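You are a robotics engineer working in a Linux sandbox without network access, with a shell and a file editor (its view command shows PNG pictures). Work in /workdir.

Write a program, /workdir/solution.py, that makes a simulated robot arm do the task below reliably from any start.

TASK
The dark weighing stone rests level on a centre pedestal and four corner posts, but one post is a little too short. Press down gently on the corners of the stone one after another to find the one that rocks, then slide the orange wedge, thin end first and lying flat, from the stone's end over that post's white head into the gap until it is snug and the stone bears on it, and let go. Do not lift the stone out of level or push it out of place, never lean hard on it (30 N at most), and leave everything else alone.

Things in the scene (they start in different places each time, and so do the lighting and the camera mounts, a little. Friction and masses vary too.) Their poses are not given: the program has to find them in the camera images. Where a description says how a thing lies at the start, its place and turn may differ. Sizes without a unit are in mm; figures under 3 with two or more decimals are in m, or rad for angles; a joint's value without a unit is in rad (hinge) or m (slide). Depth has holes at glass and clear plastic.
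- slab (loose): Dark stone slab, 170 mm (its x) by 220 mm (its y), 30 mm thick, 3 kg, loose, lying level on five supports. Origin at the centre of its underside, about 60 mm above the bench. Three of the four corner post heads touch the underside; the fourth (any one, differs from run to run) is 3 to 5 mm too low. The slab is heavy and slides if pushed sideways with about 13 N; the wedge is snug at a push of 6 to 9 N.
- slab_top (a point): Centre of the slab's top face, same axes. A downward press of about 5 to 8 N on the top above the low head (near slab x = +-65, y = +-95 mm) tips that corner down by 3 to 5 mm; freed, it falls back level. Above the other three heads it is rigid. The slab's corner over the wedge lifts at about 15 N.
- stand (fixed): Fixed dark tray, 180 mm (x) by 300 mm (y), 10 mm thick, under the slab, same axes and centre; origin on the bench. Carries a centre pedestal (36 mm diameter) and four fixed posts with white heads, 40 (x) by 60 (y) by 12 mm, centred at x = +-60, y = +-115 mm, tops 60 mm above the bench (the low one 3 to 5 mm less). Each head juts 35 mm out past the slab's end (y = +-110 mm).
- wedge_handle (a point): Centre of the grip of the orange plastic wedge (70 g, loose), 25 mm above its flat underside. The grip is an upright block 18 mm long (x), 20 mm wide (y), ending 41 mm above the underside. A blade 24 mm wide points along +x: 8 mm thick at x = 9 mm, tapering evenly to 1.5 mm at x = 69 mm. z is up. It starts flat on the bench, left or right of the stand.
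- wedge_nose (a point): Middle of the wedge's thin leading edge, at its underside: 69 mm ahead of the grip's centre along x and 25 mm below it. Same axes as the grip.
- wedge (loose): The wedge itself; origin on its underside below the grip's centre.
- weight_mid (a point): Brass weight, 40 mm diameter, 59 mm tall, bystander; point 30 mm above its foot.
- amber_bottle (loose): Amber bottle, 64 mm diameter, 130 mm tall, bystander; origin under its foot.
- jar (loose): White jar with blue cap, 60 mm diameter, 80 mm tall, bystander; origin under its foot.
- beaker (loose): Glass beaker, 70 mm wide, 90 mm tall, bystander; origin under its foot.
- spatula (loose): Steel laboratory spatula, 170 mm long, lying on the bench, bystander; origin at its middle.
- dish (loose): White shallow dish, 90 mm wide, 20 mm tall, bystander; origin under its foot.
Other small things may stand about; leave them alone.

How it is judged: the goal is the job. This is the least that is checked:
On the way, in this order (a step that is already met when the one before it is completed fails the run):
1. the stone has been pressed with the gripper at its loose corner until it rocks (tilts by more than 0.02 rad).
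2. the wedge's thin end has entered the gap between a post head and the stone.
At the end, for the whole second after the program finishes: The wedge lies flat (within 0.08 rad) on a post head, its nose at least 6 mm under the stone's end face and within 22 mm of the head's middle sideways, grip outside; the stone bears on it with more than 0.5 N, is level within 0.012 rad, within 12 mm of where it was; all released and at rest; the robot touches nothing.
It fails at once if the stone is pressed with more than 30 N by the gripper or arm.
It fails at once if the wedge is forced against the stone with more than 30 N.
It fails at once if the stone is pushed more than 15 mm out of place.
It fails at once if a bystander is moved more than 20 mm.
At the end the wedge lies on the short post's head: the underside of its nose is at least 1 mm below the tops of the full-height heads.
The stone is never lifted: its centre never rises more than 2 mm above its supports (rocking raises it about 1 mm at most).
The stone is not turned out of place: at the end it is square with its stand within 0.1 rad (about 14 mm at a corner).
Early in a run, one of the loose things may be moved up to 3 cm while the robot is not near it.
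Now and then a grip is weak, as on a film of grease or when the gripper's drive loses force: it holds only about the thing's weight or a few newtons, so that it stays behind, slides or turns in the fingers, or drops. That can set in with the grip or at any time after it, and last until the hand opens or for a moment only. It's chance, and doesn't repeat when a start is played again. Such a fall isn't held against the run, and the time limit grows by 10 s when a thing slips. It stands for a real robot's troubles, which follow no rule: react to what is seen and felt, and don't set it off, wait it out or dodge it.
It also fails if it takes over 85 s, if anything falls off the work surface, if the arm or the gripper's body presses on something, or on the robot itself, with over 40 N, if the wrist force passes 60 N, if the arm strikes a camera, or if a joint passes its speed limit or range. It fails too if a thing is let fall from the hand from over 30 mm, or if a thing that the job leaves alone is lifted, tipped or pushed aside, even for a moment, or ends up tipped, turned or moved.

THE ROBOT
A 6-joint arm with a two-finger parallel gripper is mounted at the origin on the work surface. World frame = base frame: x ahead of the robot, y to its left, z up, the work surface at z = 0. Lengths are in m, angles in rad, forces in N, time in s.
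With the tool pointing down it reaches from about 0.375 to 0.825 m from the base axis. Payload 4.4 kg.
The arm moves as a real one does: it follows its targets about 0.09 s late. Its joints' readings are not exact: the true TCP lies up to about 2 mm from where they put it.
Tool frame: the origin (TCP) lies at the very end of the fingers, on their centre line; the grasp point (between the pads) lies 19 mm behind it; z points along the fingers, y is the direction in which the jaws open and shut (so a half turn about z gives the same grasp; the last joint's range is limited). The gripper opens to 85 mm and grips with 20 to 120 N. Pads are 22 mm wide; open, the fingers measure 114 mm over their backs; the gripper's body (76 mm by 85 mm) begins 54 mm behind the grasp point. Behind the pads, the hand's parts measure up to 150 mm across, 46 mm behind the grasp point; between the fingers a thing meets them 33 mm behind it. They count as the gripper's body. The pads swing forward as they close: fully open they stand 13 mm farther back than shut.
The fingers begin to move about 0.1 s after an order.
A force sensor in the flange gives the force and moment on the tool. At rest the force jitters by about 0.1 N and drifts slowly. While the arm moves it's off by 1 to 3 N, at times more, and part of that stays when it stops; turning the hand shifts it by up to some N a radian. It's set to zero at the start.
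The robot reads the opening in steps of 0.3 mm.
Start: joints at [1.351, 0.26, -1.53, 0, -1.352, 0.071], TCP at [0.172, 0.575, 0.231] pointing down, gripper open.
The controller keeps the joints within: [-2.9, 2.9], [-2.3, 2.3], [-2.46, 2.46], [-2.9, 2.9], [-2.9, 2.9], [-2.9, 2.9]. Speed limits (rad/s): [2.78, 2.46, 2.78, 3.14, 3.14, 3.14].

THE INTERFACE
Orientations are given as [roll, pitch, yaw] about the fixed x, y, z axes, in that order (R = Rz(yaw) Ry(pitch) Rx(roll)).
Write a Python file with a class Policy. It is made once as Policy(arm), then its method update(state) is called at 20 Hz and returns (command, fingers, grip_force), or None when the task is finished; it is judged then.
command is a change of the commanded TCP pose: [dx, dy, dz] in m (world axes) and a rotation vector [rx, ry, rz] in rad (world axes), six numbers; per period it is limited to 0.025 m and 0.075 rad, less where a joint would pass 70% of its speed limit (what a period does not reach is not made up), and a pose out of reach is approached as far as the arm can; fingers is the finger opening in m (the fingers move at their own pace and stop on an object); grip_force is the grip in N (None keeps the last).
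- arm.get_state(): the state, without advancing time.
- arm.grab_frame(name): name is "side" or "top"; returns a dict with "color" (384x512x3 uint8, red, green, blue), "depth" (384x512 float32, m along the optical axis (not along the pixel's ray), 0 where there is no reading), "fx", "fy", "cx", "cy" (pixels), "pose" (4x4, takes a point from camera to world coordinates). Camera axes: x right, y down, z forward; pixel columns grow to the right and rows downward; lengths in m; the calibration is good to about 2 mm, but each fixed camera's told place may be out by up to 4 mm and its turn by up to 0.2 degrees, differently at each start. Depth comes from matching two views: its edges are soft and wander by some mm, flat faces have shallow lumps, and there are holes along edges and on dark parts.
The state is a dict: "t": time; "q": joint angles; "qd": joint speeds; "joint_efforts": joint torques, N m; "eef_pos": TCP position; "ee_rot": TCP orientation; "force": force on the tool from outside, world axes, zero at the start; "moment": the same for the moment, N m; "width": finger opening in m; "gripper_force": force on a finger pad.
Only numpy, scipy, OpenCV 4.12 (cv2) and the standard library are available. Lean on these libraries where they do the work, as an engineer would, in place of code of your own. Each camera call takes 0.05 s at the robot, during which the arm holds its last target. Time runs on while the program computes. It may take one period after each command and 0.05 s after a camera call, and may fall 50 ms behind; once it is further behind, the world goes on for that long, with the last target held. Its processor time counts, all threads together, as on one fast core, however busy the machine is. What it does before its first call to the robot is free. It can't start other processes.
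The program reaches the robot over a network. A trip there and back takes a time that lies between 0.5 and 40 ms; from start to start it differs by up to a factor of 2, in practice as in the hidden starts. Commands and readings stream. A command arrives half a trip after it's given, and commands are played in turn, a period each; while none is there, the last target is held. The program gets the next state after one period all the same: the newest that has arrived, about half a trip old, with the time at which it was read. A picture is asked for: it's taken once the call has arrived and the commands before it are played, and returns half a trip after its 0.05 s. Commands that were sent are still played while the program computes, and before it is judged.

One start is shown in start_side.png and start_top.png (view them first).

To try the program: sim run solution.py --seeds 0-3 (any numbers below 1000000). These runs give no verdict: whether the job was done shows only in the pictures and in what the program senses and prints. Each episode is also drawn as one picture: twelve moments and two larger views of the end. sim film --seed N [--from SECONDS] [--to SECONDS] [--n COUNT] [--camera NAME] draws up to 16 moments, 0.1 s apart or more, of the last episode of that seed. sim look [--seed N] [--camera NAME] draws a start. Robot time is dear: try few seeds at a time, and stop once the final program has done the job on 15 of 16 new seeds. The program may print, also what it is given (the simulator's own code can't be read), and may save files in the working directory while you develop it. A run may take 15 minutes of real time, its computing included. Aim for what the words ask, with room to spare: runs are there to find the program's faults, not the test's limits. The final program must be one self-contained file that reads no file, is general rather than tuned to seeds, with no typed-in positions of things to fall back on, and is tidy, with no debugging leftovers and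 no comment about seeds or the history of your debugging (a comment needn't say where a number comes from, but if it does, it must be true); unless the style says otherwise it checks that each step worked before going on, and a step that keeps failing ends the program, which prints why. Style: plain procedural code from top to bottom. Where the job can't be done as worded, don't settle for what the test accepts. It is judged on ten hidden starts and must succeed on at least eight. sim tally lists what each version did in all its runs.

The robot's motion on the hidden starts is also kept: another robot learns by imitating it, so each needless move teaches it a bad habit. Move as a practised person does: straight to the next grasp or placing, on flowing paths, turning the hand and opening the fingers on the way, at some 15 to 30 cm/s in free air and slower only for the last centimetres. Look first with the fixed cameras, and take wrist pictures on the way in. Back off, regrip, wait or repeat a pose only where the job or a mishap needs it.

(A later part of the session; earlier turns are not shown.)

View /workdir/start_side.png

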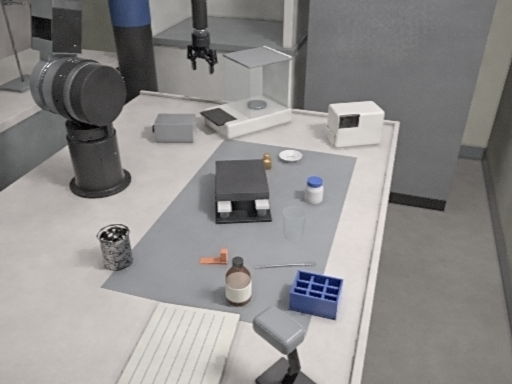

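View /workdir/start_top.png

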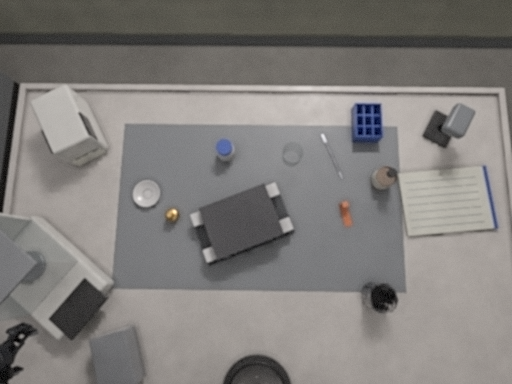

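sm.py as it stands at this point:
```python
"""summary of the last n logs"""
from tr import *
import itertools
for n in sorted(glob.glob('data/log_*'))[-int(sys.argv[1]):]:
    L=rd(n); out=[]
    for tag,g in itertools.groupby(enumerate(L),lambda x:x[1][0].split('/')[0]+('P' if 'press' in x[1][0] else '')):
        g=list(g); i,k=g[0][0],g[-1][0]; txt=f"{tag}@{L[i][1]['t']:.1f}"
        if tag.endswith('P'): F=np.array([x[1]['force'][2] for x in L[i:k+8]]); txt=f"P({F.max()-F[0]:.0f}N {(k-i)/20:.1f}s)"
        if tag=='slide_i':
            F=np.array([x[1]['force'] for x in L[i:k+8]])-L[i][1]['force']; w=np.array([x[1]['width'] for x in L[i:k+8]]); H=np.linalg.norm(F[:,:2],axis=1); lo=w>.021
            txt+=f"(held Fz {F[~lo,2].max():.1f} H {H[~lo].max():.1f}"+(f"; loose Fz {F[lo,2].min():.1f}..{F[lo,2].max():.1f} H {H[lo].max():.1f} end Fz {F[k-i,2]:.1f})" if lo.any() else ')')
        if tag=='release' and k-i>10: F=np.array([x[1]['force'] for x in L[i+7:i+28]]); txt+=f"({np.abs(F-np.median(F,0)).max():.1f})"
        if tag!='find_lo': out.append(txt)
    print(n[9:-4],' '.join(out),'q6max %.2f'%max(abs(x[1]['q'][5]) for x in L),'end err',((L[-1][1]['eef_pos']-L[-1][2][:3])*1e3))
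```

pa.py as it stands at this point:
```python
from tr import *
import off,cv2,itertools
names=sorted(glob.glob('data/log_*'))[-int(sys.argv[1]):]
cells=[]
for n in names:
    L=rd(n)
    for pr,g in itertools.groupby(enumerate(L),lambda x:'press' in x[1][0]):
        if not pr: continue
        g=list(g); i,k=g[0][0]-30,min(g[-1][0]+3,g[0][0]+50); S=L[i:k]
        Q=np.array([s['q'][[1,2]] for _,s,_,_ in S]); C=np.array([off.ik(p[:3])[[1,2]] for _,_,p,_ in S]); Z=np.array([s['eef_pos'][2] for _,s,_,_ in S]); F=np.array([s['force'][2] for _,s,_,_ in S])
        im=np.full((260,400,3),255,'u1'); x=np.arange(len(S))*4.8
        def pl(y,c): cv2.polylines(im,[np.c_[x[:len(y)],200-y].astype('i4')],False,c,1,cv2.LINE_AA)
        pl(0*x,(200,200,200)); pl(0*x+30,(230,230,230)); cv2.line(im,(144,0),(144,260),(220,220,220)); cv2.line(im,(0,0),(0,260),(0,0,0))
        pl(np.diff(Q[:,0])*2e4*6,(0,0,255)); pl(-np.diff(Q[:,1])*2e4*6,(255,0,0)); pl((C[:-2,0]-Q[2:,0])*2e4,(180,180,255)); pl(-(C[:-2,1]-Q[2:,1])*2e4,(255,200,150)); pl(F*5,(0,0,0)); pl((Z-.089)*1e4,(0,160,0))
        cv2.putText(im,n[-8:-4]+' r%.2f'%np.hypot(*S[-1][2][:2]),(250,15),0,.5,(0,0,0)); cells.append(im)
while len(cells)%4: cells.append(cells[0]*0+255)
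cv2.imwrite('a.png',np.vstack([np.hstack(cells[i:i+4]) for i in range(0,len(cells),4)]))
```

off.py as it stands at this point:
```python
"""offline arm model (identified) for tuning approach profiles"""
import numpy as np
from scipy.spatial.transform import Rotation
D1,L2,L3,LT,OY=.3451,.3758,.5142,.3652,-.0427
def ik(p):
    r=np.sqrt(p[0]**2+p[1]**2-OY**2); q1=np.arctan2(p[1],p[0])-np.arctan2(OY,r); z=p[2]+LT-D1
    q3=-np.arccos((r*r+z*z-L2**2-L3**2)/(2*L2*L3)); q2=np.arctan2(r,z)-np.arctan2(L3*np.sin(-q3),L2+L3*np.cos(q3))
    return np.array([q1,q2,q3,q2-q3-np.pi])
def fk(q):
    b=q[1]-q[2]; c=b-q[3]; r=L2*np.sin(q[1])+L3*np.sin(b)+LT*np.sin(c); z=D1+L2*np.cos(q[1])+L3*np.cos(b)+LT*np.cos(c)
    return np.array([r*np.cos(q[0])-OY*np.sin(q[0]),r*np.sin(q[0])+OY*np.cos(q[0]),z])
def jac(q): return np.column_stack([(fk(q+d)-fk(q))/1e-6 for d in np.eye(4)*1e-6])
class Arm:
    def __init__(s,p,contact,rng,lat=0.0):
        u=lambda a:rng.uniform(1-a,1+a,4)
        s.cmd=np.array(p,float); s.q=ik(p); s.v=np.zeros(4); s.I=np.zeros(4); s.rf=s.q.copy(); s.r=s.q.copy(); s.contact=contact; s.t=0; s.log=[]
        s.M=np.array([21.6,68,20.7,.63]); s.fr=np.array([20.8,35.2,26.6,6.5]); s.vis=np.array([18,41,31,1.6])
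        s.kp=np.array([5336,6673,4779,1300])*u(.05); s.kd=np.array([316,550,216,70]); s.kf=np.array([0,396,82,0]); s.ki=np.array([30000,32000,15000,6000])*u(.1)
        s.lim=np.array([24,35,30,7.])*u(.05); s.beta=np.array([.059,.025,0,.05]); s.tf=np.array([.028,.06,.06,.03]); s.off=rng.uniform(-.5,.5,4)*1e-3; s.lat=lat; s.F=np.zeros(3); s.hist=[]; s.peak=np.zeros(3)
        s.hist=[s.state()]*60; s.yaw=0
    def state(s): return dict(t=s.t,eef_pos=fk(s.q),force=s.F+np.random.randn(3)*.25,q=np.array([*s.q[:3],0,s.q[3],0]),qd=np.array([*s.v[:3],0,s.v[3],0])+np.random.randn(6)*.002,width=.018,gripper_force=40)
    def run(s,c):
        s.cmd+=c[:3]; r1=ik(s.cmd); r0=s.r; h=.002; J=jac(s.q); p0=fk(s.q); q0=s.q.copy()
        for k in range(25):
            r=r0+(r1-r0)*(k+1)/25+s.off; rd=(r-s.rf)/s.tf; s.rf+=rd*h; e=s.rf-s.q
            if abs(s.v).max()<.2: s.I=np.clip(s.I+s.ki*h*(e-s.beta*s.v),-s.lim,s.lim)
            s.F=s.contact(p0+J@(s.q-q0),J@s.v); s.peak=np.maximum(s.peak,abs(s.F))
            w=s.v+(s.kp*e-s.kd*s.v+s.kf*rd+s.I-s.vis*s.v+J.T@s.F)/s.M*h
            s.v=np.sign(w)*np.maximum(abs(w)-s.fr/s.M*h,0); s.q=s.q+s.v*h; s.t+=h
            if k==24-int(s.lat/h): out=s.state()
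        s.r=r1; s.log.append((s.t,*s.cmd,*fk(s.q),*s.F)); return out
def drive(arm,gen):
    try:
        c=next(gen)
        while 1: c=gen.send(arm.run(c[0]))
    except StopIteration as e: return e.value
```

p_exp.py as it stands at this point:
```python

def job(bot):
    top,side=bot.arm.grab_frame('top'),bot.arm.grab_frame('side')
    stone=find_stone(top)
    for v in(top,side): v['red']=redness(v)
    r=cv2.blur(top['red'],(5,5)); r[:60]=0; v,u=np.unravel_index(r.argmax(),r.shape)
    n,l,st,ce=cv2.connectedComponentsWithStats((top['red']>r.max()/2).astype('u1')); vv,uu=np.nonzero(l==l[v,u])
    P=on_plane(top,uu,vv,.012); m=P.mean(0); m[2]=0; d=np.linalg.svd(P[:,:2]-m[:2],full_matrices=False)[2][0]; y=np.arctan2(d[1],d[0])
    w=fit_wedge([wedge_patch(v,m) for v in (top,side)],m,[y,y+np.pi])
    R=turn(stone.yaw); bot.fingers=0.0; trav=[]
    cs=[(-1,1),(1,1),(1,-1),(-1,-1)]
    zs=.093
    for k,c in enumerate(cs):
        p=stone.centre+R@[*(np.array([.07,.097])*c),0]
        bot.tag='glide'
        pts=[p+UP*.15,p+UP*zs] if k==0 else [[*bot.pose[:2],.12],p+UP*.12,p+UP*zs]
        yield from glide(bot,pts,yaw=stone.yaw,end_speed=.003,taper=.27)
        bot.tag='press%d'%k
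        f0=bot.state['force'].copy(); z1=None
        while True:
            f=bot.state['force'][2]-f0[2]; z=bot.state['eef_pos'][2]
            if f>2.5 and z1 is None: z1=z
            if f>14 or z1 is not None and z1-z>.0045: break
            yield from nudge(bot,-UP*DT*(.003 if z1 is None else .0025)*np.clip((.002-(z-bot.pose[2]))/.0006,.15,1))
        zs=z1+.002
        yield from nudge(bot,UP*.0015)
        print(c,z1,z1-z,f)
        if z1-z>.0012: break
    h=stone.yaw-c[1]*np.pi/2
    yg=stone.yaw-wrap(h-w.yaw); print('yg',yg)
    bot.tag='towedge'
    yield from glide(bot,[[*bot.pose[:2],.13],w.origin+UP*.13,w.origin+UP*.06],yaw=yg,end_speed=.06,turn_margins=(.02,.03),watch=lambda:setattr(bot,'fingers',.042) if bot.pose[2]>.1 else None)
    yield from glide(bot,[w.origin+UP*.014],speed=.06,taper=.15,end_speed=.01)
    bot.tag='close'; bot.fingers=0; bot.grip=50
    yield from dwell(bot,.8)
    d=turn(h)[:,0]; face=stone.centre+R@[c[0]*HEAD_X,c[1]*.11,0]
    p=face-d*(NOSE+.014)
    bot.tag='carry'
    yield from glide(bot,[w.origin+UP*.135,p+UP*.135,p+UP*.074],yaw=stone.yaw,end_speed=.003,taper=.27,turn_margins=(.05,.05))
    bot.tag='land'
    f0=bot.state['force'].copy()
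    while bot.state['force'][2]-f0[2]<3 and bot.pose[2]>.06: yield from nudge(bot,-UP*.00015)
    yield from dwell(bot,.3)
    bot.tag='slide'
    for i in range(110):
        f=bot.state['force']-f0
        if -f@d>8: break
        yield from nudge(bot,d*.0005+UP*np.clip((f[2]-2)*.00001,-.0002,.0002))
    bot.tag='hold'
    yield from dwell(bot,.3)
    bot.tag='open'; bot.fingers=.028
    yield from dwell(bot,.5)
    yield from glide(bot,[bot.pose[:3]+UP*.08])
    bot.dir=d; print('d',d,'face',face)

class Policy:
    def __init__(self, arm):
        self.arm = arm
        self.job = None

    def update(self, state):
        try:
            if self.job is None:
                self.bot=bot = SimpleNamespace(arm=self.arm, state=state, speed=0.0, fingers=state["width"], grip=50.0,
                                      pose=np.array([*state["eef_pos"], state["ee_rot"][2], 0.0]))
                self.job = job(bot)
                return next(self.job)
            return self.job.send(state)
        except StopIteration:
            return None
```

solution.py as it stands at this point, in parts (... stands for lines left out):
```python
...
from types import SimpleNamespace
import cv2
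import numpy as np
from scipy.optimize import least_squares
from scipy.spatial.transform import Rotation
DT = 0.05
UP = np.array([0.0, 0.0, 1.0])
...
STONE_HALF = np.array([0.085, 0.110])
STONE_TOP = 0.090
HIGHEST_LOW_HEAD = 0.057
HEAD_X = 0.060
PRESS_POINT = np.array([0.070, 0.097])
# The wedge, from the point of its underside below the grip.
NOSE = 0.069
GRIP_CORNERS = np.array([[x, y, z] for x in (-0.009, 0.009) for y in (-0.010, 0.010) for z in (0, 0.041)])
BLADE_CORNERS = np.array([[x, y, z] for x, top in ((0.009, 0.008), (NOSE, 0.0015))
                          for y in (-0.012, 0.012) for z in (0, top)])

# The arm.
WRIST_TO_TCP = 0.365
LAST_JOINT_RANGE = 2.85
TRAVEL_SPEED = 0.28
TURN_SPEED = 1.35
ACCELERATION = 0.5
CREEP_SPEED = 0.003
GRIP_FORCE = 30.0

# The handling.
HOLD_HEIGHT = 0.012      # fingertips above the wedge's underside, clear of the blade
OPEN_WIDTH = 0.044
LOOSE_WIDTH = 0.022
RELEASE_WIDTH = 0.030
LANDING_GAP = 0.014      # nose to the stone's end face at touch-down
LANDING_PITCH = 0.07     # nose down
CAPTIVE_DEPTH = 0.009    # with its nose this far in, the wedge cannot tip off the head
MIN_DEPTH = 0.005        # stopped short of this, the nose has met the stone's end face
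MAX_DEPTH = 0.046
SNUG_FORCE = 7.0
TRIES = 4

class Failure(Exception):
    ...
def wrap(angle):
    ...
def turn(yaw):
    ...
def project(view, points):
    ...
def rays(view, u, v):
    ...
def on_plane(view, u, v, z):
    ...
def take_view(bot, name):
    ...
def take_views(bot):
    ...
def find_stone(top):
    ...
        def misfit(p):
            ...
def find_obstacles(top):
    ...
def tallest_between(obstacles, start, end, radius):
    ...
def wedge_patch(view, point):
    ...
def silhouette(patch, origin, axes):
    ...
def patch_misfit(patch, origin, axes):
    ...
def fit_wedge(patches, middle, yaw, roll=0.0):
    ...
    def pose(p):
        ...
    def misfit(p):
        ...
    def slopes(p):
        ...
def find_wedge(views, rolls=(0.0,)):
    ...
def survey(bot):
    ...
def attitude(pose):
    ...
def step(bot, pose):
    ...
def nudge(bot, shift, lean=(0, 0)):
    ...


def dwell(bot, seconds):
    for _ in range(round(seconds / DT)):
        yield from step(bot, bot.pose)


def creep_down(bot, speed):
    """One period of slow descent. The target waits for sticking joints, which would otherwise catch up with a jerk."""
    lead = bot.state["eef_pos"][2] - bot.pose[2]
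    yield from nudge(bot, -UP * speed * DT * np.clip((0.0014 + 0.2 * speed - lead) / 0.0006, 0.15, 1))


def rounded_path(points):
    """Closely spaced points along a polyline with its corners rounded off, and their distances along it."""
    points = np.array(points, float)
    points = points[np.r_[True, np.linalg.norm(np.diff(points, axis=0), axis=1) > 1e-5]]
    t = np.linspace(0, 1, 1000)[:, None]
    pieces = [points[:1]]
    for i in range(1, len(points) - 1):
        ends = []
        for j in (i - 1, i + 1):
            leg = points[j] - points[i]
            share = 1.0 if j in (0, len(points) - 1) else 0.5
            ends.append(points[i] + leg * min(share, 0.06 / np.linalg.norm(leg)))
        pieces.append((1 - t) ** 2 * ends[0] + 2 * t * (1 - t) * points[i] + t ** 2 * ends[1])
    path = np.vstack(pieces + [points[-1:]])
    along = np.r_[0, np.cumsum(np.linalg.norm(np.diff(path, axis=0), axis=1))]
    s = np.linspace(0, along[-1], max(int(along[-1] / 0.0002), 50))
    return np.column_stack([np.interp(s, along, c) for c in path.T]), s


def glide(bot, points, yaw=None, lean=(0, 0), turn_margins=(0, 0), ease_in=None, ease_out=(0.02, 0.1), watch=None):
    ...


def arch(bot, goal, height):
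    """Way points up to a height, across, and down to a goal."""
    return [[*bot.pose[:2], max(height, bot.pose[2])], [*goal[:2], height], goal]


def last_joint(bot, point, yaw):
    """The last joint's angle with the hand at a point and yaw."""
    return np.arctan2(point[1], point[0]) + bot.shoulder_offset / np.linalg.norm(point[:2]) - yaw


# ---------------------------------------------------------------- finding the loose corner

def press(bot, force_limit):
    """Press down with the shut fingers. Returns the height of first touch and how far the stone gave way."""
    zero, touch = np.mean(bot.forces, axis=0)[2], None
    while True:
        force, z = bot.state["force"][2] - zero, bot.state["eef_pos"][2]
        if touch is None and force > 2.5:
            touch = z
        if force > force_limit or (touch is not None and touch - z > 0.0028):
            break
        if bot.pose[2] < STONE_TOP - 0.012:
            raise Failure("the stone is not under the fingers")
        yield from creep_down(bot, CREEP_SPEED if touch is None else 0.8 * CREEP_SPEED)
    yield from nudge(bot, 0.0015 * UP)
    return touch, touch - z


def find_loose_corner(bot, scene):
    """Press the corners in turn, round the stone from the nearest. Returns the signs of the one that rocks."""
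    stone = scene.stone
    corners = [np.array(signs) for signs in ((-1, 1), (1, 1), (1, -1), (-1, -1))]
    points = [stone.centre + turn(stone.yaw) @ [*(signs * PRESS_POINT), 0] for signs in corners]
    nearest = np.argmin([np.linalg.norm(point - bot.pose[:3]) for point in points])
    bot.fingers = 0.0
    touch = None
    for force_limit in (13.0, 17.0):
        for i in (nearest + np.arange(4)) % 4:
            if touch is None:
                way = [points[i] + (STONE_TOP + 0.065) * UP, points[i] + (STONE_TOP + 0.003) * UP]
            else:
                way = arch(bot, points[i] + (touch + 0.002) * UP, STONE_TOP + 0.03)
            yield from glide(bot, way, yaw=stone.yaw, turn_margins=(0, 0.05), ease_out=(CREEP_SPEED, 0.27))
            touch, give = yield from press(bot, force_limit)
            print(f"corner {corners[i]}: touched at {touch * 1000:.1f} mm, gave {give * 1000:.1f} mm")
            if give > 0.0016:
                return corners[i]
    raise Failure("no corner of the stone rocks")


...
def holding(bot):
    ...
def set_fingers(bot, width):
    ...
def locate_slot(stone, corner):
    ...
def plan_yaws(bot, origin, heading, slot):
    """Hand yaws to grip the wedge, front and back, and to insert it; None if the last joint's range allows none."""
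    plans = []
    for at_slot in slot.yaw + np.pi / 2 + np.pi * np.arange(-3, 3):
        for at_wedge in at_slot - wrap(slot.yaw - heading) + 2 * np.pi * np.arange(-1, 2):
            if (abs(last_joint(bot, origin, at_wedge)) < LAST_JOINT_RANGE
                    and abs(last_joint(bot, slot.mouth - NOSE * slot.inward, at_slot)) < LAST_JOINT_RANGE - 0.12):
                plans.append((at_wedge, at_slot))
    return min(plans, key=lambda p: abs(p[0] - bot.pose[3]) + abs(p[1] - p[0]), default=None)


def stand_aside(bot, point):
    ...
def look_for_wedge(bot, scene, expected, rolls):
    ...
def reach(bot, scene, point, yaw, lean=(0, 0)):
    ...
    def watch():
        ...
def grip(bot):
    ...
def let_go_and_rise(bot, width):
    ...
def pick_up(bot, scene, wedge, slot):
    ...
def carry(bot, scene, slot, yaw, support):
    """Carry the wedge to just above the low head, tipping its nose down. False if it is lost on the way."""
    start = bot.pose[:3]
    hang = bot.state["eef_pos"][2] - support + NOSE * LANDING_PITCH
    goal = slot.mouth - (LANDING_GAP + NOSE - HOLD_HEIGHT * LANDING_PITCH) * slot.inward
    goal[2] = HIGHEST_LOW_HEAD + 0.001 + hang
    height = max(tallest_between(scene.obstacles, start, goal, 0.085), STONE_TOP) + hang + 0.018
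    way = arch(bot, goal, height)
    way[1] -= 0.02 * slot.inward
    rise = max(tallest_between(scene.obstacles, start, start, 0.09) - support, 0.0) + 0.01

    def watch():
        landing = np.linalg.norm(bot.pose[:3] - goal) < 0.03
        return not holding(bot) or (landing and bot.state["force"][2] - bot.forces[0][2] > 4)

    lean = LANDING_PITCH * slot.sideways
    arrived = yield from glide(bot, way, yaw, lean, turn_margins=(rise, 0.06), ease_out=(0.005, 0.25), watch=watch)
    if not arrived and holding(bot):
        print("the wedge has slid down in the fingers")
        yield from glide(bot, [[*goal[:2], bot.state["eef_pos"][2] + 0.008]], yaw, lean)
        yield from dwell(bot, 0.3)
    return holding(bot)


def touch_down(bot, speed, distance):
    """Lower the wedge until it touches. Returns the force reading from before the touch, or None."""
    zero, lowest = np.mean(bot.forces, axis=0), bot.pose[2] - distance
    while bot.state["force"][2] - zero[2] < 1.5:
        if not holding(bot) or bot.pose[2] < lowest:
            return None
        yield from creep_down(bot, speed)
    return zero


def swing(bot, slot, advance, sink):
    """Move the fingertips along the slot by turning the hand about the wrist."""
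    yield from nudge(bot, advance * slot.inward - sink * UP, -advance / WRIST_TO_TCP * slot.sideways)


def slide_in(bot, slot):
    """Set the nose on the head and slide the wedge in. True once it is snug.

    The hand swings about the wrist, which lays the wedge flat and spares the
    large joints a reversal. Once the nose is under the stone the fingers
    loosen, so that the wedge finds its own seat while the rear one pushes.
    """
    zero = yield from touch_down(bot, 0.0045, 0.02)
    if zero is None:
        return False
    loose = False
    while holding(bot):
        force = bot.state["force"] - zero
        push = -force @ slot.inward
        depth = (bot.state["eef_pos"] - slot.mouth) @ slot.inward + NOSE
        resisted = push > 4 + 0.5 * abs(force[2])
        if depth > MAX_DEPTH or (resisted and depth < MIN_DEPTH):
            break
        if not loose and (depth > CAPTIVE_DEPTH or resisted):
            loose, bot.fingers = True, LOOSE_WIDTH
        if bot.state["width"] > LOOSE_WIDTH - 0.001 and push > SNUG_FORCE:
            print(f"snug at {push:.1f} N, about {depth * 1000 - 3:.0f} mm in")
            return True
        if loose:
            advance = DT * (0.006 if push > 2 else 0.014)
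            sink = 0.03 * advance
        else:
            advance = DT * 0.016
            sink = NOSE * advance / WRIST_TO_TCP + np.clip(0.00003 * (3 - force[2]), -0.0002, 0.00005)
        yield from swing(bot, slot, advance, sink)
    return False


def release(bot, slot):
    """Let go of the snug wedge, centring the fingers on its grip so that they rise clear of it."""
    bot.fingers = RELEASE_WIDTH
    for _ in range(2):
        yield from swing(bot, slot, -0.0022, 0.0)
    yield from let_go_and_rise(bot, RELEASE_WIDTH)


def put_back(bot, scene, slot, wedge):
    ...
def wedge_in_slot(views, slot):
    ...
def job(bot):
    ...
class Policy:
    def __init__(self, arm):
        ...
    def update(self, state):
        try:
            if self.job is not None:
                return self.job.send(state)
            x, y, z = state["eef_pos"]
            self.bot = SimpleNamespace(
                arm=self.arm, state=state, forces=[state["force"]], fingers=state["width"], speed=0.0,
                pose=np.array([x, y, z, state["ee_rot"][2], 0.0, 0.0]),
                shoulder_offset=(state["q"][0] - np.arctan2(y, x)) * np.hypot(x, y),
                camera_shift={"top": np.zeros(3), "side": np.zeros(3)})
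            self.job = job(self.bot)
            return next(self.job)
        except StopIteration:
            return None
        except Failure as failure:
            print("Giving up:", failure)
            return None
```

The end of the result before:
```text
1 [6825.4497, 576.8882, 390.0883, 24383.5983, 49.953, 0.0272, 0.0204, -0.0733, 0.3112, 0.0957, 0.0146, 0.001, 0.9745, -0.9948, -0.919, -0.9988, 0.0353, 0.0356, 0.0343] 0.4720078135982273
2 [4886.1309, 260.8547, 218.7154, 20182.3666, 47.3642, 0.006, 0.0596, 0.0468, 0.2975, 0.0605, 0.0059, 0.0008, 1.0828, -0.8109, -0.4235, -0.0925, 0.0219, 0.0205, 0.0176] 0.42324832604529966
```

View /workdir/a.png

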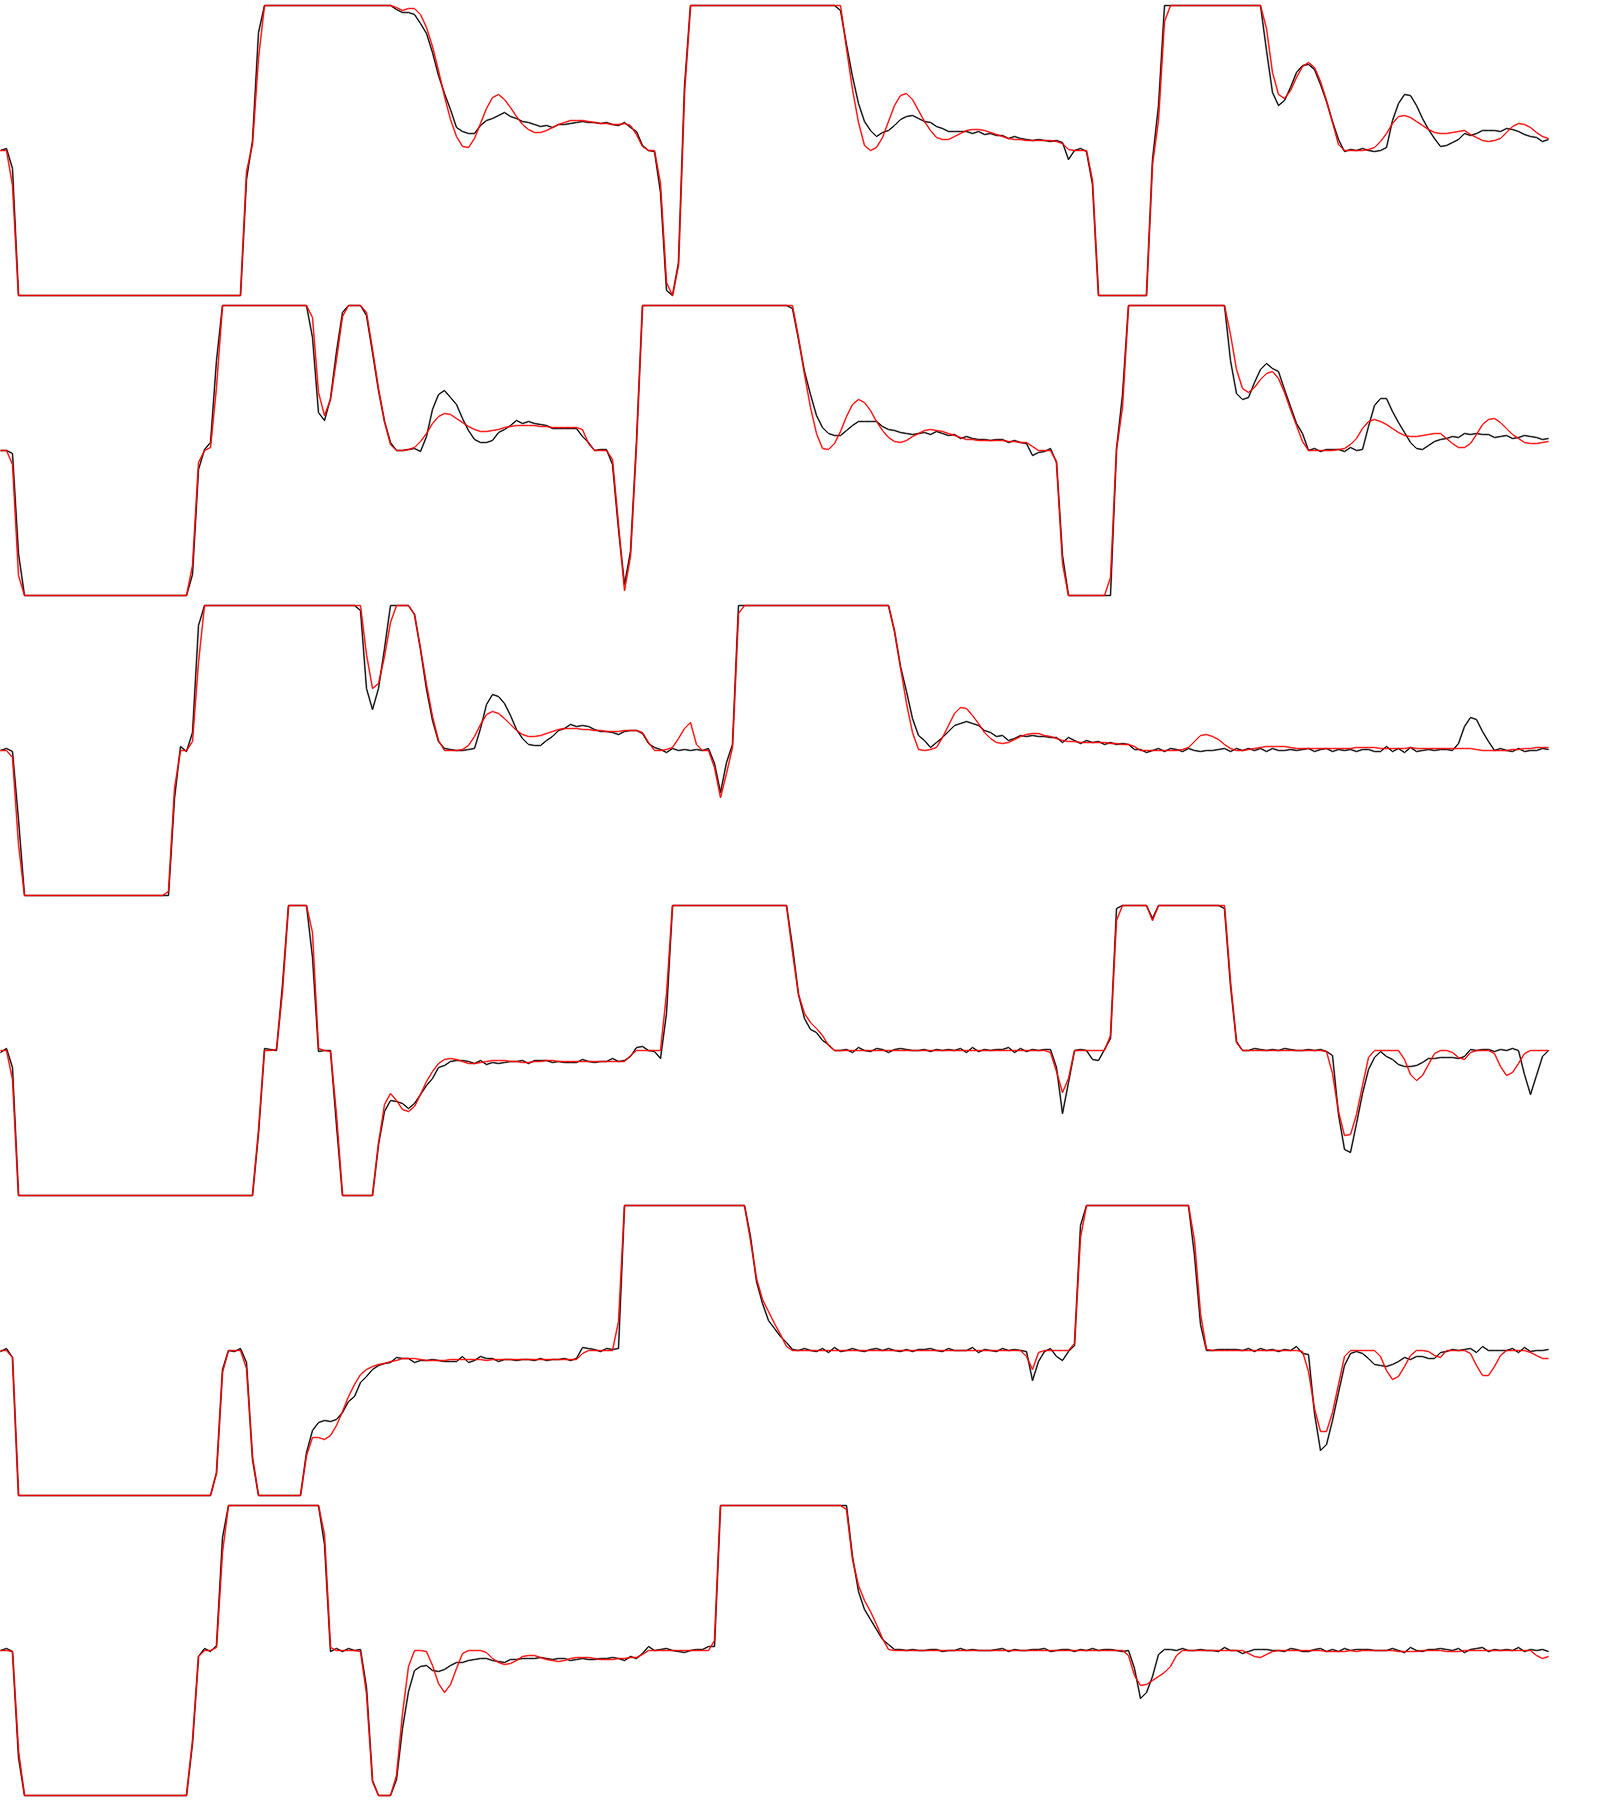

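```bash
cd /workdir; python3 - <<'E'
s=open('off.py').read()
s=s.replace("[5336,6673,4779,1300]","[5336,6800,4900,1300]").replace("[316,550,216,70]","[316,577,260,70]").replace("[0,396,82,0]","[0,390,200,0]").replace("[30000,32000,15000,6000]","[30000,27000,19000,6000]").replace("[24,35,30,7.]","[24,36,26,7.]").replace("[.028,.06,.06,.03]","[.028,.056,.075,.03]").replace("max()<.2","max()<.3")
s=s.replace("abs(w)-s.fr/s.M*h","abs(w)-s.fr*(1+np.array([.1,.15,.2,.05])*(s.v==0))/s.M*h")
open('off.py','w').write(s)
E
cat > t2.py <<'E'
from off import *
import sys, solution as S
from solution import *
from multiprocessing import Pool
def down(p): 
    r=np.hypot(*p[:2]); return np.array([*(p[:2]/r*(p[2]+.02)/r),-1])
def trial(a):
    seed,P=a; S.ACCELERATION=P['acc']
    rng=np.random.default_rng(seed); top=.0889+rng.uniform(-.001,.0025); c=np.array([rng.uniform(.42,.68),rng.uniform(-.12,.12),0]); R=turn(rng.uniform(-.4,.4)); sl=rng.uniform(-.003,.003,2)
    def con(p,v): d=top+sl@(p-c)[:2]-p[2]; return np.array([0,0,max(0,1.3e5*d-600*v[2]) if d>0 else 0])
    arm=Arm([.172,.575,.231],con,rng,rng.uniform(0,.04)); bot=SimpleNamespace(state=arm.state(),pose=np.array([.172,.575,.231,0,0,0]),speed=0,fingers=0,forces=[np.zeros(3)])
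    res=[]
    def job():
        zs=.093
        for k,s in enumerate([(-1,1),(1,1),(1,-1),(-1,-1)]):
            p=c+R@[.07*s[0],.097*s[1],0]+UP*zs; t0=arm.t
            H=(.155 if k==0 else .09+P['H']); D=down(p) if P['j2'] else -UP
            via=p-(H-zs)*D*[P['j2'],P['j2'],1]
            pts=[via,p] if k==0 else [[*bot.pose[:2],H],via,p]
            yield from glide(bot,pts,ease_out=(P['v'],P['tau']))
            t1=arm.t; l0=None
            while bot.state['force'][2]<13:
                lead=bot.state['eef_pos'][2]-bot.pose[2]
                v=P['v']*np.clip((P['lead']-lead)/.0006,.4,1)
                if l0 is not None: v-=P['g']*(lead-l0)/DT
                l0=lead
                yield from nudge(bot,D*DT*v)
            zs=bot.state['eef_pos'][2]+P['z0']
            yield from nudge(bot,UP*P['kick'])
            res.append([t1-t0,arm.t-t1])
            if k==3: yield from glide(bot,[bot.pose[:3]+UP*.03])
    drive(arm,job()); Lg=np.array(arm.log); T=np.cumsum(np.sum(res,1)); T=np.r_[0,T+.5]
    return np.c_[res,[Lg[(Lg[:,0]>T[i])&(Lg[:,0]<T[i+1]),9].max() for i in range(4)]],Lg
B=dict(acc=.5,H=.03,v=.003,tau=.27,lead=.01,z0=.002,kick=.0015,j2=1,g=0)
if __name__=='__main__':
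  np.set_printoptions(precision=1,suppress=True); pool=Pool(4)
  for d in eval(sys.argv[1]):
    r=np.array([x[0] for x in pool.map(trial,[(i,{**B,**d}) for i in range(40)])])
    print(d,'glide',r[...,0].mean(0),'creep',r[...,1].mean(0),'F mean',r[...,2].mean(0),'max',r[...,2].max(0))
E
time OMP_NUM_THREADS=1 python3 t2.py "[dict(j2=0,lead=.002),dict(j2=0),{},dict(j2=1.5),dict(j2=2),dict(g=.3),dict(g=.6),dict(tau=.33),dict(v=.0024),dict(v=.002),dict(z0=.003),dict(lead=.0022),dict(H=.022),dict(H=.04)]"
```

```text
{'j2': 0, 'lead': 0.002} glide [3.6 1.9 2.1 1.9] creep [1.5 1.5 1.2 1. ] F mean [17.4 24.8 19.  17.7] max [26.3 32.  30.4 26.8]
{'j2': 0} glide [3.6 1.9 2.1 1.9] creep [1.5 1.5 1.1 1. ] F mean [17.5 24.6 20.2 17.9] max [26.6 34.6 30.8 26.8]
{} glide [3.6 1.8 2.1 1.9] creep [1.5 1.1 1.  0.9] F mean [16.4 15.1 15.8 20.2] max [28.  20.6 24.8 25.4]
{'j2': 1.5} glide [3.6 1.8 2.1 1.9] creep [1.5 1.1 0.9 0.9] F mean [15.5 15.3 16.8 21.1] max [28.3 21.4 40.3 28.3]
{'j2': 2} glide [3.6 1.8 2.1 1.9] creep [1.5 1.1 1.  0.8] F mean [14.8 15.2 15.3 21.3] max [17.6 21.5 23.1 29.2]
{'g': 0.3} glide [3.6 1.8 2.1 1.9] creep [1.5 1.1 1.  0.8] F mean [16.4 14.7 16.4 19.5] max [26.9 22.9 24.6 25.9]
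{'g': 0.6} glide [3.6 1.8 2.1 1.9] creep [1.5 1.2 1.  0.8] F mean [16.1 14.2 16.1 19.6] max [29.1 18.3 24.1 27.7]
{'tau': 0.33} glide [3.8 2.  2.3 2.1] creep [1.5 1.1 1.  0.9] F mean [16.8 14.9 15.9 20.6] max [28.5 17.4 22.1 26.1]
{'v': 0.0024} glide [3.7 1.9 2.1 2. ] creep [1.8 1.4 1.3 1.1] F mean [15.9 14.6 18.1 17.2] max [21.8 17.1 26.3 25.3]
{'v': 0.002} glide [3.7 2.  2.2 2. ] creep [2.2 1.7 1.6 1.4] F mean [15.1 14.8 17.8 17.6] max [19.4 16.6 25.  25. ]
{'z0': 0.003} glide [3.6 1.8 2.1 1.9] creep [1.5 1.4 1.4 1.2] F mean [16.4 14.7 15.8 19.7] max [28.  17.7 22.8 29.7]
{'lead': 0.0022} glide [3.6 1.8 2.1 1.9] creep [1.5 1.1 1.  0.9] F mean [16.3 15.  15.9 20.5] max [28.  20.6 24.8 25.4]
{'H': 0.022} glide [3.6 1.8 2.  1.8] creep [1.5 1.1 1.  0.9] F mean [16.4 14.8 17.1 20.1] max [28.1 21.5 25.4 26.6]
{'H': 0.04} glide [3.6 1.9 2.2 2. ] creep [1.5 1.1 1.  0.9] F mean [16.2 15.  17.3 21.9] max [28.  20.  28.4 32.7]

real	1m2.300s
user	3m38.451s
sys	0m0.215s
```

```bash
cd /workdir; python3 - <<'E'
s=open('t2.py').read()
s=s.replace("def down(p): \n","def down(p,s):\n    q=ik(p); b=q[1]-q[2]; r=np.hypot(*p[:2]); return np.array([*(p[:2]/r*(s*(p[2]+.02)/r+(1-s)/np.tan(b))),-1])\n")
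s=s.replace("D=down(p) if P['j2'] else -UP","D=down(p,P['s'])").replace("D*[P['j2'],P['j2'],1]","down(p,P['sv'])").replace("j2=1,","s=0,sv=0,").replace("ease_out=(P['v'],","ease_out=(P['v']*np.linalg.norm(D),")
open('t2.py','w').write(s)
E
time OMP_NUM_THREADS=1 python3 t2.py "[{},dict(sv=.7),dict(sv=.35),dict(s=.35,sv=.35),dict(s=.5,sv=.5),dict(s=.5,sv=0),dict(v=.004),dict(tau=.22),dict(z0=.003),dict(H=.022),dict(s=1,sv=1.5,v=.002)]"
```

```text
{} glide [3.7 1.9 2.  1.8] creep [1.6 1.1 1.1 1.1] F mean [28.8 27.8 24.8 23.3] max [30.6 30.2 30.1 30.3]
{'sv': 0.7} glide [3.6 1.9 2.  1.8] creep [1.6 1.1 1.  1.1] F mean [28.7 29.9 26.  28.7] max [30.6 46.3 36.2 30.7]
{'sv': 0.35} glide [3.6 1.9 2.  1.8] creep [1.6 1.2 1.1 1.1] F mean [28.9 26.1 27.2 28.6] max [30.7 30.  30.  30.7]
{'s': 0.35, 'sv': 0.35} glide [3.6 1.9 2.1 1.9] creep [1.7 1.2 1.1 1.1] F mean [24.5 22.7 20.2 22. ] max [28.6 28.7 27.3 27.7]
{'s': 0.5, 'sv': 0.5} glide [3.6 1.9 2.1 1.9] creep [1.7 1.2 1.2 1.2] F mean [21.9 21.6 20.1 20.3] max [27.8 33.6 25.6 26.9]
{'s': 0.5, 'sv': 0} glide [3.7 1.9 2.1 1.9] creep [1.7 1.  1.3 1.4] F mean [21.7 19.1 26.4 37.5] max [33.  25.6 45.5 59.7]
{'v': 0.004} glide [3.6 1.8 2.  1.7] creep [1.1 0.7 0.7 0.7] F mean [14.7 16.9 15.4 14.9] max [18.6 31.2 29.9 18.4]
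{'tau': 0.22} glide [3.6 1.7 1.9 1.7] creep [1.6 1.1 1.1 1.1] F mean [28.9 27.8 25.2 28.7] max [30.7 30.1 30.5 30.6]
{'z0': 0.003} glide [3.7 1.9 2.  1.8] creep [1.6 1.5 1.5 1.5] F mean [28.8 27.5 24.7 26.2] max [30.6 30.  29.8 30.6]
{'H': 0.022} glide [3.7 1.8 2.  1.8] creep [1.6 1.1 1.1 1.2] F mean [28.9 26.7 24.  27.7] max [30.6 30.1 30.1 30.7]
{'s': 1, 'sv': 1.5, 'v': 0.002} glide [3.7 1.9 2.2 2. ] creep [2.2 1.7 1.6 1.3] F mean [15.2 15.3 14.9 15.3] max [17.3 17.9 23.6 26. ]

real	0m53.719s
user	3m11.476s
sys	0m0.121s
```

```bash
cd /workdir; python3 - <<'E'
s=open('off.py').read()
s=s.replace("np.array([.1,.15,.2,.05])*(s.v==0)","np.array([.1,.15,.15,.05])*np.exp(-abs(s.v)/.0005)")
open('off.py','w').write(s)
s=open('t2.py').read()
s=s.replace("    def con(p,v): d=top+sl@(p-c)[:2]-p[2]; return np.array([0,0,max(0,1.3e5*d-600*v[2]) if d>0 else 0])","""    rk=rng.uniform(7,10); gv=rng.uniform(.0022,.004); mode=[0]
    def con(p,v):
        d=top+sl@(p-c)[:2]-p[2]
        if d<=0: return np.zeros(3)
        if not P['rock']: return np.array([0,0,max(0,1.3e5*d-600*v[2])])
        return np.array([0,0,min(1.3e5*d,rk*(1-.3*np.exp(-d/.0006)))+max(0,d-gv)*.7e5])""")
s=s.replace("while bot.state['force'][2]<13:","tz=None\n            while bot.state['force'][2]<P['F']:\n                if tz is None and bot.state['force'][2]>2.5: tz=bot.state['eef_pos'][2]\n                if tz and tz-bot.state['eef_pos'][2]>P['give']: break")
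s=s.replace("zs=bot.state['eef_pos'][2]+P['z0']","zs=(tz or bot.state['eef_pos'][2])+P['z0']").replace("v=.003,","v=.004,F=12,rock=0,give=.002,")
open('t2.py','w').write(s)
E
time OMP_NUM_THREADS=1 python3 t2.py "[{},dict(s=-.3),dict(s=-.3,sv=.35),dict(s=-.6),dict(sv=-.3,s=-.3),dict(v=.005),dict(v=.0035,F=11),dict(z0=.003),dict(rock=1),dict(rock=1,s=-.3),dict(rock=1,give=.0018),dict(s=1,sv=1,v=.003),dict(s=1,sv=1,v=.003,rock=1)]"
```

```text
{} glide [3.6 1.8 2.  1.7] creep [1.  0.7 0.7 0.7] F mean [14.6 14.2 14.4 14.7] max [17.5 19.6 25.5 17.1]
{'s': -0.3} glide [3.6 1.8 1.9 1.7] creep [0.9 0.5 0.7 0.6] F mean [18.9 19.1 17.1 15.6] max [19.5 23.9 21.7 19.9]
{'s': -0.3, 'sv': 0.35} glide [3.5 1.8 1.9 1.7] creep [0.8 0.6 0.6 0.6] F mean [18.8 20.7 18.2 19.1] max [19.6 34.5 20.6 20.1]
{'s': -0.6} glide [3.6 1.7 1.9 1.7] creep [0.8 0.5 0.6 0.6] F mean [22.7 24.2 19.8 17.4] max [24.1 30.  24.4 24.6]
{'sv': -0.3, 's': -0.3} glide [3.7 1.8 2.  1.7] creep [1.1 0.6 0.7 0.7] F mean [14.5 18.  15.8 15.4] max [17.7 20.8 23.1 19.5]
{'v': 0.005} glide [3.6 1.7 1.9 1.7] creep [0.9 0.6 0.6 0.5] F mean [18.4 18.8 17.3 16.3] max [24.3 23.3 28.9 19. ]
{'v': 0.0035, 'F': 11} glide [3.7 1.8 2.  1.8] creep [1.1 0.7 0.8 0.8] F mean [12.7 13.7 12.6 13.3] max [13.  26.7 20.  22.7]
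{'z0': 0.003} glide [3.6 1.8 2.  1.7] creep [1.  0.9 1.  1. ] F mean [14.7 13.9 14.  14.6] max [17.5 14.7 17.5 15.1]
{'rock': 1} glide [3.6 1.8 2.  1.8] creep [1.6 1.2 1.3 1.3] F mean [10.1 10.3 10.2  9.7] max [20.7 19.9 18.7 20.2]
{'rock': 1, 's': -0.3} glide [3.6 1.8 2.  1.7] creep [1.5 1.  1.1 1.3] F mean [11.1 12.3 11.4 10.3] max [24.3 23.4 24.4 17.6]
{'rock': 1, 'give': 0.0018} glide [3.6 1.8 2.  1.8] creep [1.6 1.2 1.2 1.3] F mean [8.9 8.9 8.7 8.9] max [17.6 17.2 10.1 17.1]
{'s': 1, 'sv': 1, 'v': 0.003} glide [3.6 1.8 2.1 1.9] creep [1.4 1.  1.  0.9] F mean [16.5 13.9 17.3 20.8] max [24.8 20.  25.9 27.2]
{'s': 1, 'sv': 1, 'v': 0.003, 'rock': 1} glide [3.6 1.9 2.1 1.9] creep [2.1 1.7 1.7 1.6] F mean [9.  9.2 9.3 9.1] max [20.5 18.3 19.  16.1]

real	0m56.559s
user	3m27.713s
sys	0m0.218s
```

```bash
cd /workdir; python3 - <<'E'
s=open('solution.py').read()
def rep(a,b):
    global s
    assert a in s,a
    s=s.replace(a,b)
def cut(a,b,new):
    global s
    i=s.index(a); j=s.index(b,i); s=s[:i]+new+s[j:]
rep("WRIST_TO_TCP = 0.365\n","SHOULDER_HEIGHT = 0.345\nUPPER_ARM = 0.376\nFOREARM = 0.514\nWRIST_OFFSET = 0.0427    # to the right of the forearm\nWRIST_TO_TCP = 0.365\n")
rep("CREEP_SPEED = 0.003","CREEP_SPEED = 0.004")
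rep("LANDING_PITCH = 0.07 ","LANDING_PITCH = 0.08 ")
rep("                shoulder_offset=(state[\"q\"][0] - np.arctan2(y, x)) * np.hypot(x, y),\n","")
rep("            x, y, z = state[\"eef_pos\"]\n",""); rep("np.array([x, y, z, state[","np.array([*state[\"eef_pos\"], state[")
cut("def creep_down","def rounded_path","")
cut("def last_joint","# ------",'''def arm_plane(point):
    """With the hand at a point: the arm's outward and leftward directions, and the forearm's downward slope."""
    azimuth = np.arctan2(point[1], point[0]) + np.arcsin(WRIST_OFFSET / np.linalg.norm(point[:2]))
    outward, leftward, _ = turn(azimuth).T
    wrist = np.array([point @ outward, point[2] + WRIST_TO_TCP - SHOULDER_HEIGHT])
    span = np.linalg.norm(wrist)
    at_wrist = np.arccos(min((span ** 2 + FOREARM ** 2 - UPPER_ARM ** 2) / (2 * span * FOREARM), 1))
    return outward, leftward, np.tan(at_wrist - np.arctan2(wrist[1], wrist[0]))


def last_joint(point, yaw):
    """The last joint's angle with the hand at a point and yaw."""
    outward = arm_plane(point)[0]
    return np.arctan2(outward[1], outward[0]) - yaw


''')
s=s.replace("last_joint(bot, ","last_joint(")
cut("def press(","def find_loose",'''def press(bot, rigid_force):
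    """Press down with the shut fingers. Returns the height of first touch and how far the stone gave way.

    Only the elbow and the wrist move: the shoulder is too heavy and too sticky for a gentle touch.
    """
    _, leftward, slope = arm_plane(bot.pose[:3])
    zero, touch, give = np.mean(bot.forces, axis=0)[2], None, 0.0
    while True:
        force, z = bot.state["force"][2] - zero, bot.state["eef_pos"][2]
        if touch is None and force > 2.5:
            touch = z
        if touch is not None:
            give = touch - z
        if give > 0.0022 or force > rigid_force + (3 if give > 0.0005 else 0):
            break
        if bot.pose[2] < STONE_TOP - 0.012:
            raise Failure("the stone is not under the fingers")
        sink = CREEP_SPEED * DT
        yield from nudge(bot, -sink * UP, -sink * slope / WRIST_TO_TCP * leftward)
    yield from nudge(bot, 0.0015 * UP)
    return touch, give


''')
cut("    for force_limit in","            print(f\"corner",'''    for rigid_force in (12.0, 16.0):
        for i in (nearest + np.arange(4)) % 4:
            goal = points[i] + ((touch or STONE_TOP) + 0.003) * UP
            outward, _, slope = arm_plane(goal)
            slant = UP + slope * outward
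            if touch is None:
                way = [goal + 0.03 * slant + 0.03 * UP, goal + 0.03 * slant, goal]
            else:
                way = [[*bot.pose[:2], goal[2] + 0.028], goal + 0.028 * slant, goal]
            yield from glide(bot, way, stone.yaw, turn_margins=(0, 0.05),
                             ease_out=(CREEP_SPEED * np.linalg.norm(slant), 0.27))
            touch, give = yield from press(bot, rigid_force)
''')
rep("        yield from creep_down(bot, speed)","        yield from nudge(bot, -speed * DT * UP)")
cut("def swing(","def slide_in",'''def swing(bot, slot, advance, sink=0.0):
    """Advance the fingertips along the slot by turning the hand about the wrist.

    The turn itself moves them up or down a little. The large joints make that
    up to a descent of `sink`, but never lift: reversing would make them jerk.
    """
    outward, _, slope = arm_plane(bot.pose[:3])
    lean = -advance / WRIST_TO_TCP * slot.sideways
    shift = np.cross(lean, attitude(bot.pose).apply([0, 0, WRIST_TO_TCP]))
    shift -= WRIST_OFFSET * (lean @ outward) * (UP + slope * outward)
    shift[2] = min(shift[2], -sink)
    yield from nudge(bot, shift, lean)


''')
rep("touch_down(bot, 0.0045, 0.02)","touch_down(bot, CREEP_SPEED, 0.02)")
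rep("ease_out=(0.005, 0.25)","ease_out=(CREEP_SPEED, 0.25)")
rep("np.clip(0.00003 * (3 - force[2]), -0.0002, 0.00005)","min(0.00002 * (3 - force[2]), 0.00005)")
rep("swing(bot, slot, -0.0022, 0.0)","swing(bot, slot, -0.0022, -np.inf)")
rep("def swing(bot, slot, advance, sink=0.0)","def swing(bot, slot, advance, sink=-np.inf)"); rep("-0.0022, -np.inf)","-0.0022)")
rep("goal + 0.03 * slant + 0.03 * UP, goal + 0.03 * slant, goal]","goal + 0.05 * slant, goal]")
open('solution.py','w').write(s)
E
python3 -c "
from solution import *; import off
for p in ([.36,.05,.09],[.7,-.1,.09]):
    q=off.ik(p); print(arm_plane(np.array(p))[2],1/np.tan(q[1]-q[2]),last_joint(np.array(p),0),q[0])"
cat solution.py p_log.py > exp.py; sim run exp.py --seeds 4-7; python3 sm.py 4; python3 pa.py 4
```

View /workdir/a.png

```text
0.5754578460250326 -0.5739255775083852 0.2557613629784021 0.2557613629784021
0.3956241946887001 -0.39509756655987965 -0.08147337417969819 -0.08147337417969819
seed 4: ran (23.92 s)
  peaks (forces smoothed over 0.04 s; joint_speed as a share of its limit): {'wrist_N': 17.76, 'joint_speed': 0.29}
  printed:
    /workdir/data/log_1799215263_12539
    corner [-1  1]: touched at 89.0 mm, gave 0.0 mm
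    corner [1 1]: touched at 88.7 mm, gave 0.1 mm
    corner [ 1 -1]: touched at 88.6 mm, gave 2.2 mm
    DBG wedge [0.4714 0.4162 0.    ] -2.62 [0.491  0.4094 0.    ] -2.62 0.014 ['top'] 0.0 stone [0.537 0.1   0.   ] 0.34
    snug at 8.6 N, about 19 mm in
seed 5: ran (27.52 s)
  peaks (forces smoothed over 0.04 s; joint_speed as a share of its limit): {'wrist_N': 15.48, 'joint_speed': 0.43}
  printed:
    /workdir/data/log_1799215263_12541
    corner [-1  1]: touched at 88.7 mm, gave 0.1 mm
    corner [1 1]: touched at 88.4 mm, gave 0.1 mm
    corner [ 1 -1]: touched at 88.4 mm, gave 0.0 mm
    corner [-1 -1]: touched at 88.6 mm, gave 2.4 mm
    DBG wedge [0.4686 0.2102 0.    ] 0.33 [0.4429 0.2226 0.    ] 0.32 0.015 ['top'] 0.0 stone [ 0.664 -0.004  0.   ] -0.23
    snug at 7.8 N, about 27 mm in
seed 6: ran (25.92 s)
  peaks (forces smoothed over 0.04 s; joint_speed as a share of its limit): {'wrist_N': 19.78, 'joint_speed': 0.28}
  printed:
    /workdir/data/log_1799215263_12540
    corner [-1  1]: touched at 88.8 mm, gave 0.0 mm
    corner [1 1]: touched at 88.6 mm, gave 0.0 mm
    corner [ 1 -1]: touched at 88.5 mm, gave 2.3 mm
    DBG wedge [ 0.4616 -0.2451  0.    ] 0.93 [ 0.4844 -0.2494  0.    ] 0.94 0.025 ['top', 'side'] 0.0 stone [0.576 0.016 0.   ] -0.24
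    the wedge slipped out of the fingers
    DBG wedge [ 0.4616 -0.2451  0.    ] 0.93 [ 0.4818 -0.2486  0.    ] 1.0 0.024 ['side'] 0.0 stone [0.576 0.016 0.   ] -0.24
    snug at 7.5 N, about 21 mm in
seed 7: ran (22.82 s)
  peaks (forces smoothed over 0.04 s; joint_speed as a share of its limit): {'wrist_N': 17.51, 'joint_speed': 0.33}
  printed:
    /workdir/data/log_1799215263_12543
    corner [-1  1]: touched at 89.0 mm, gave 0.0 mm
    corner [1 1]: touched at 88.7 mm, gave 2.2 mm
    DBG wedge [ 0.5056 -0.3003  0.    ] 1.2 [ 0.4919 -0.3081  0.    ] 1.21 0.026 ['top', 'side'] 0.0 stone [0.458 0.033 0.   ] -0.35
    snug at 7.6 N, about 30 mm in
seed 4 drawn, picture: /workdir/pics/film_21_4.png
seed 5 drawn, picture: /workdir/pics/film_21_5.png
seed 6 drawn, picture: /workdir/pics/film_21_6.png
seed 7 drawn, picture: /workdir/pics/film_21_7.png
4 run
1799215263_12539 P(17N 1.2s) P(16N 1.1s) P(9N 1.6s) pick_up@11.1 carry@14.3 slide_i@18.2(held Fz 15.8 H 5.8; loose Fz -1.1..3.6 H 8.4 end Fz 1.4) release@21.2(2.3) @22.5 q6max 1.33 end err [2.5 0.2 2.8]
1799215263_12540 P(17N 1.2s) P(15N 1.1s) P(8N 1.8s) pick_up@11.5 carry@14.1 let_go_@14.6 pick_up@16.1 carry@17.7 slide_i@20.0(held Fz 21.4 H 8.1; loose Fz -0.3..3.2 H 8.4 end Fz 0.4) release@23.2(1.7) @24.5 q6max 0.60 end err [ 2.6 -0.0  2.7]
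1799215263_12541 P(16N 1.3s) P(14N 1.1s) P(14N 1.1s) P(9N 1.4s) pick_up@14.6 carry@17.6 slide_i@21.0(held Fz 12.5 H 5.5; loose Fz -0.4..2.4 H 8.5 end Fz 2.3) release@24.8(1.4) @26.1 q6max 1.80 end err [2.6 0.3 2.6]
1799215263_12543 P(17N 1.2s) P(8N 1.7s) pick_up@8.1 carry@11.4 slide_i@15.7(held Fz 8.6 H 3.3; loose Fz 0.2..3.4 H 8.0 end Fz 2.1) release@20.1(1.2) @21.4 q6max 2.49 end err [2.0 0.7 4.0]
```

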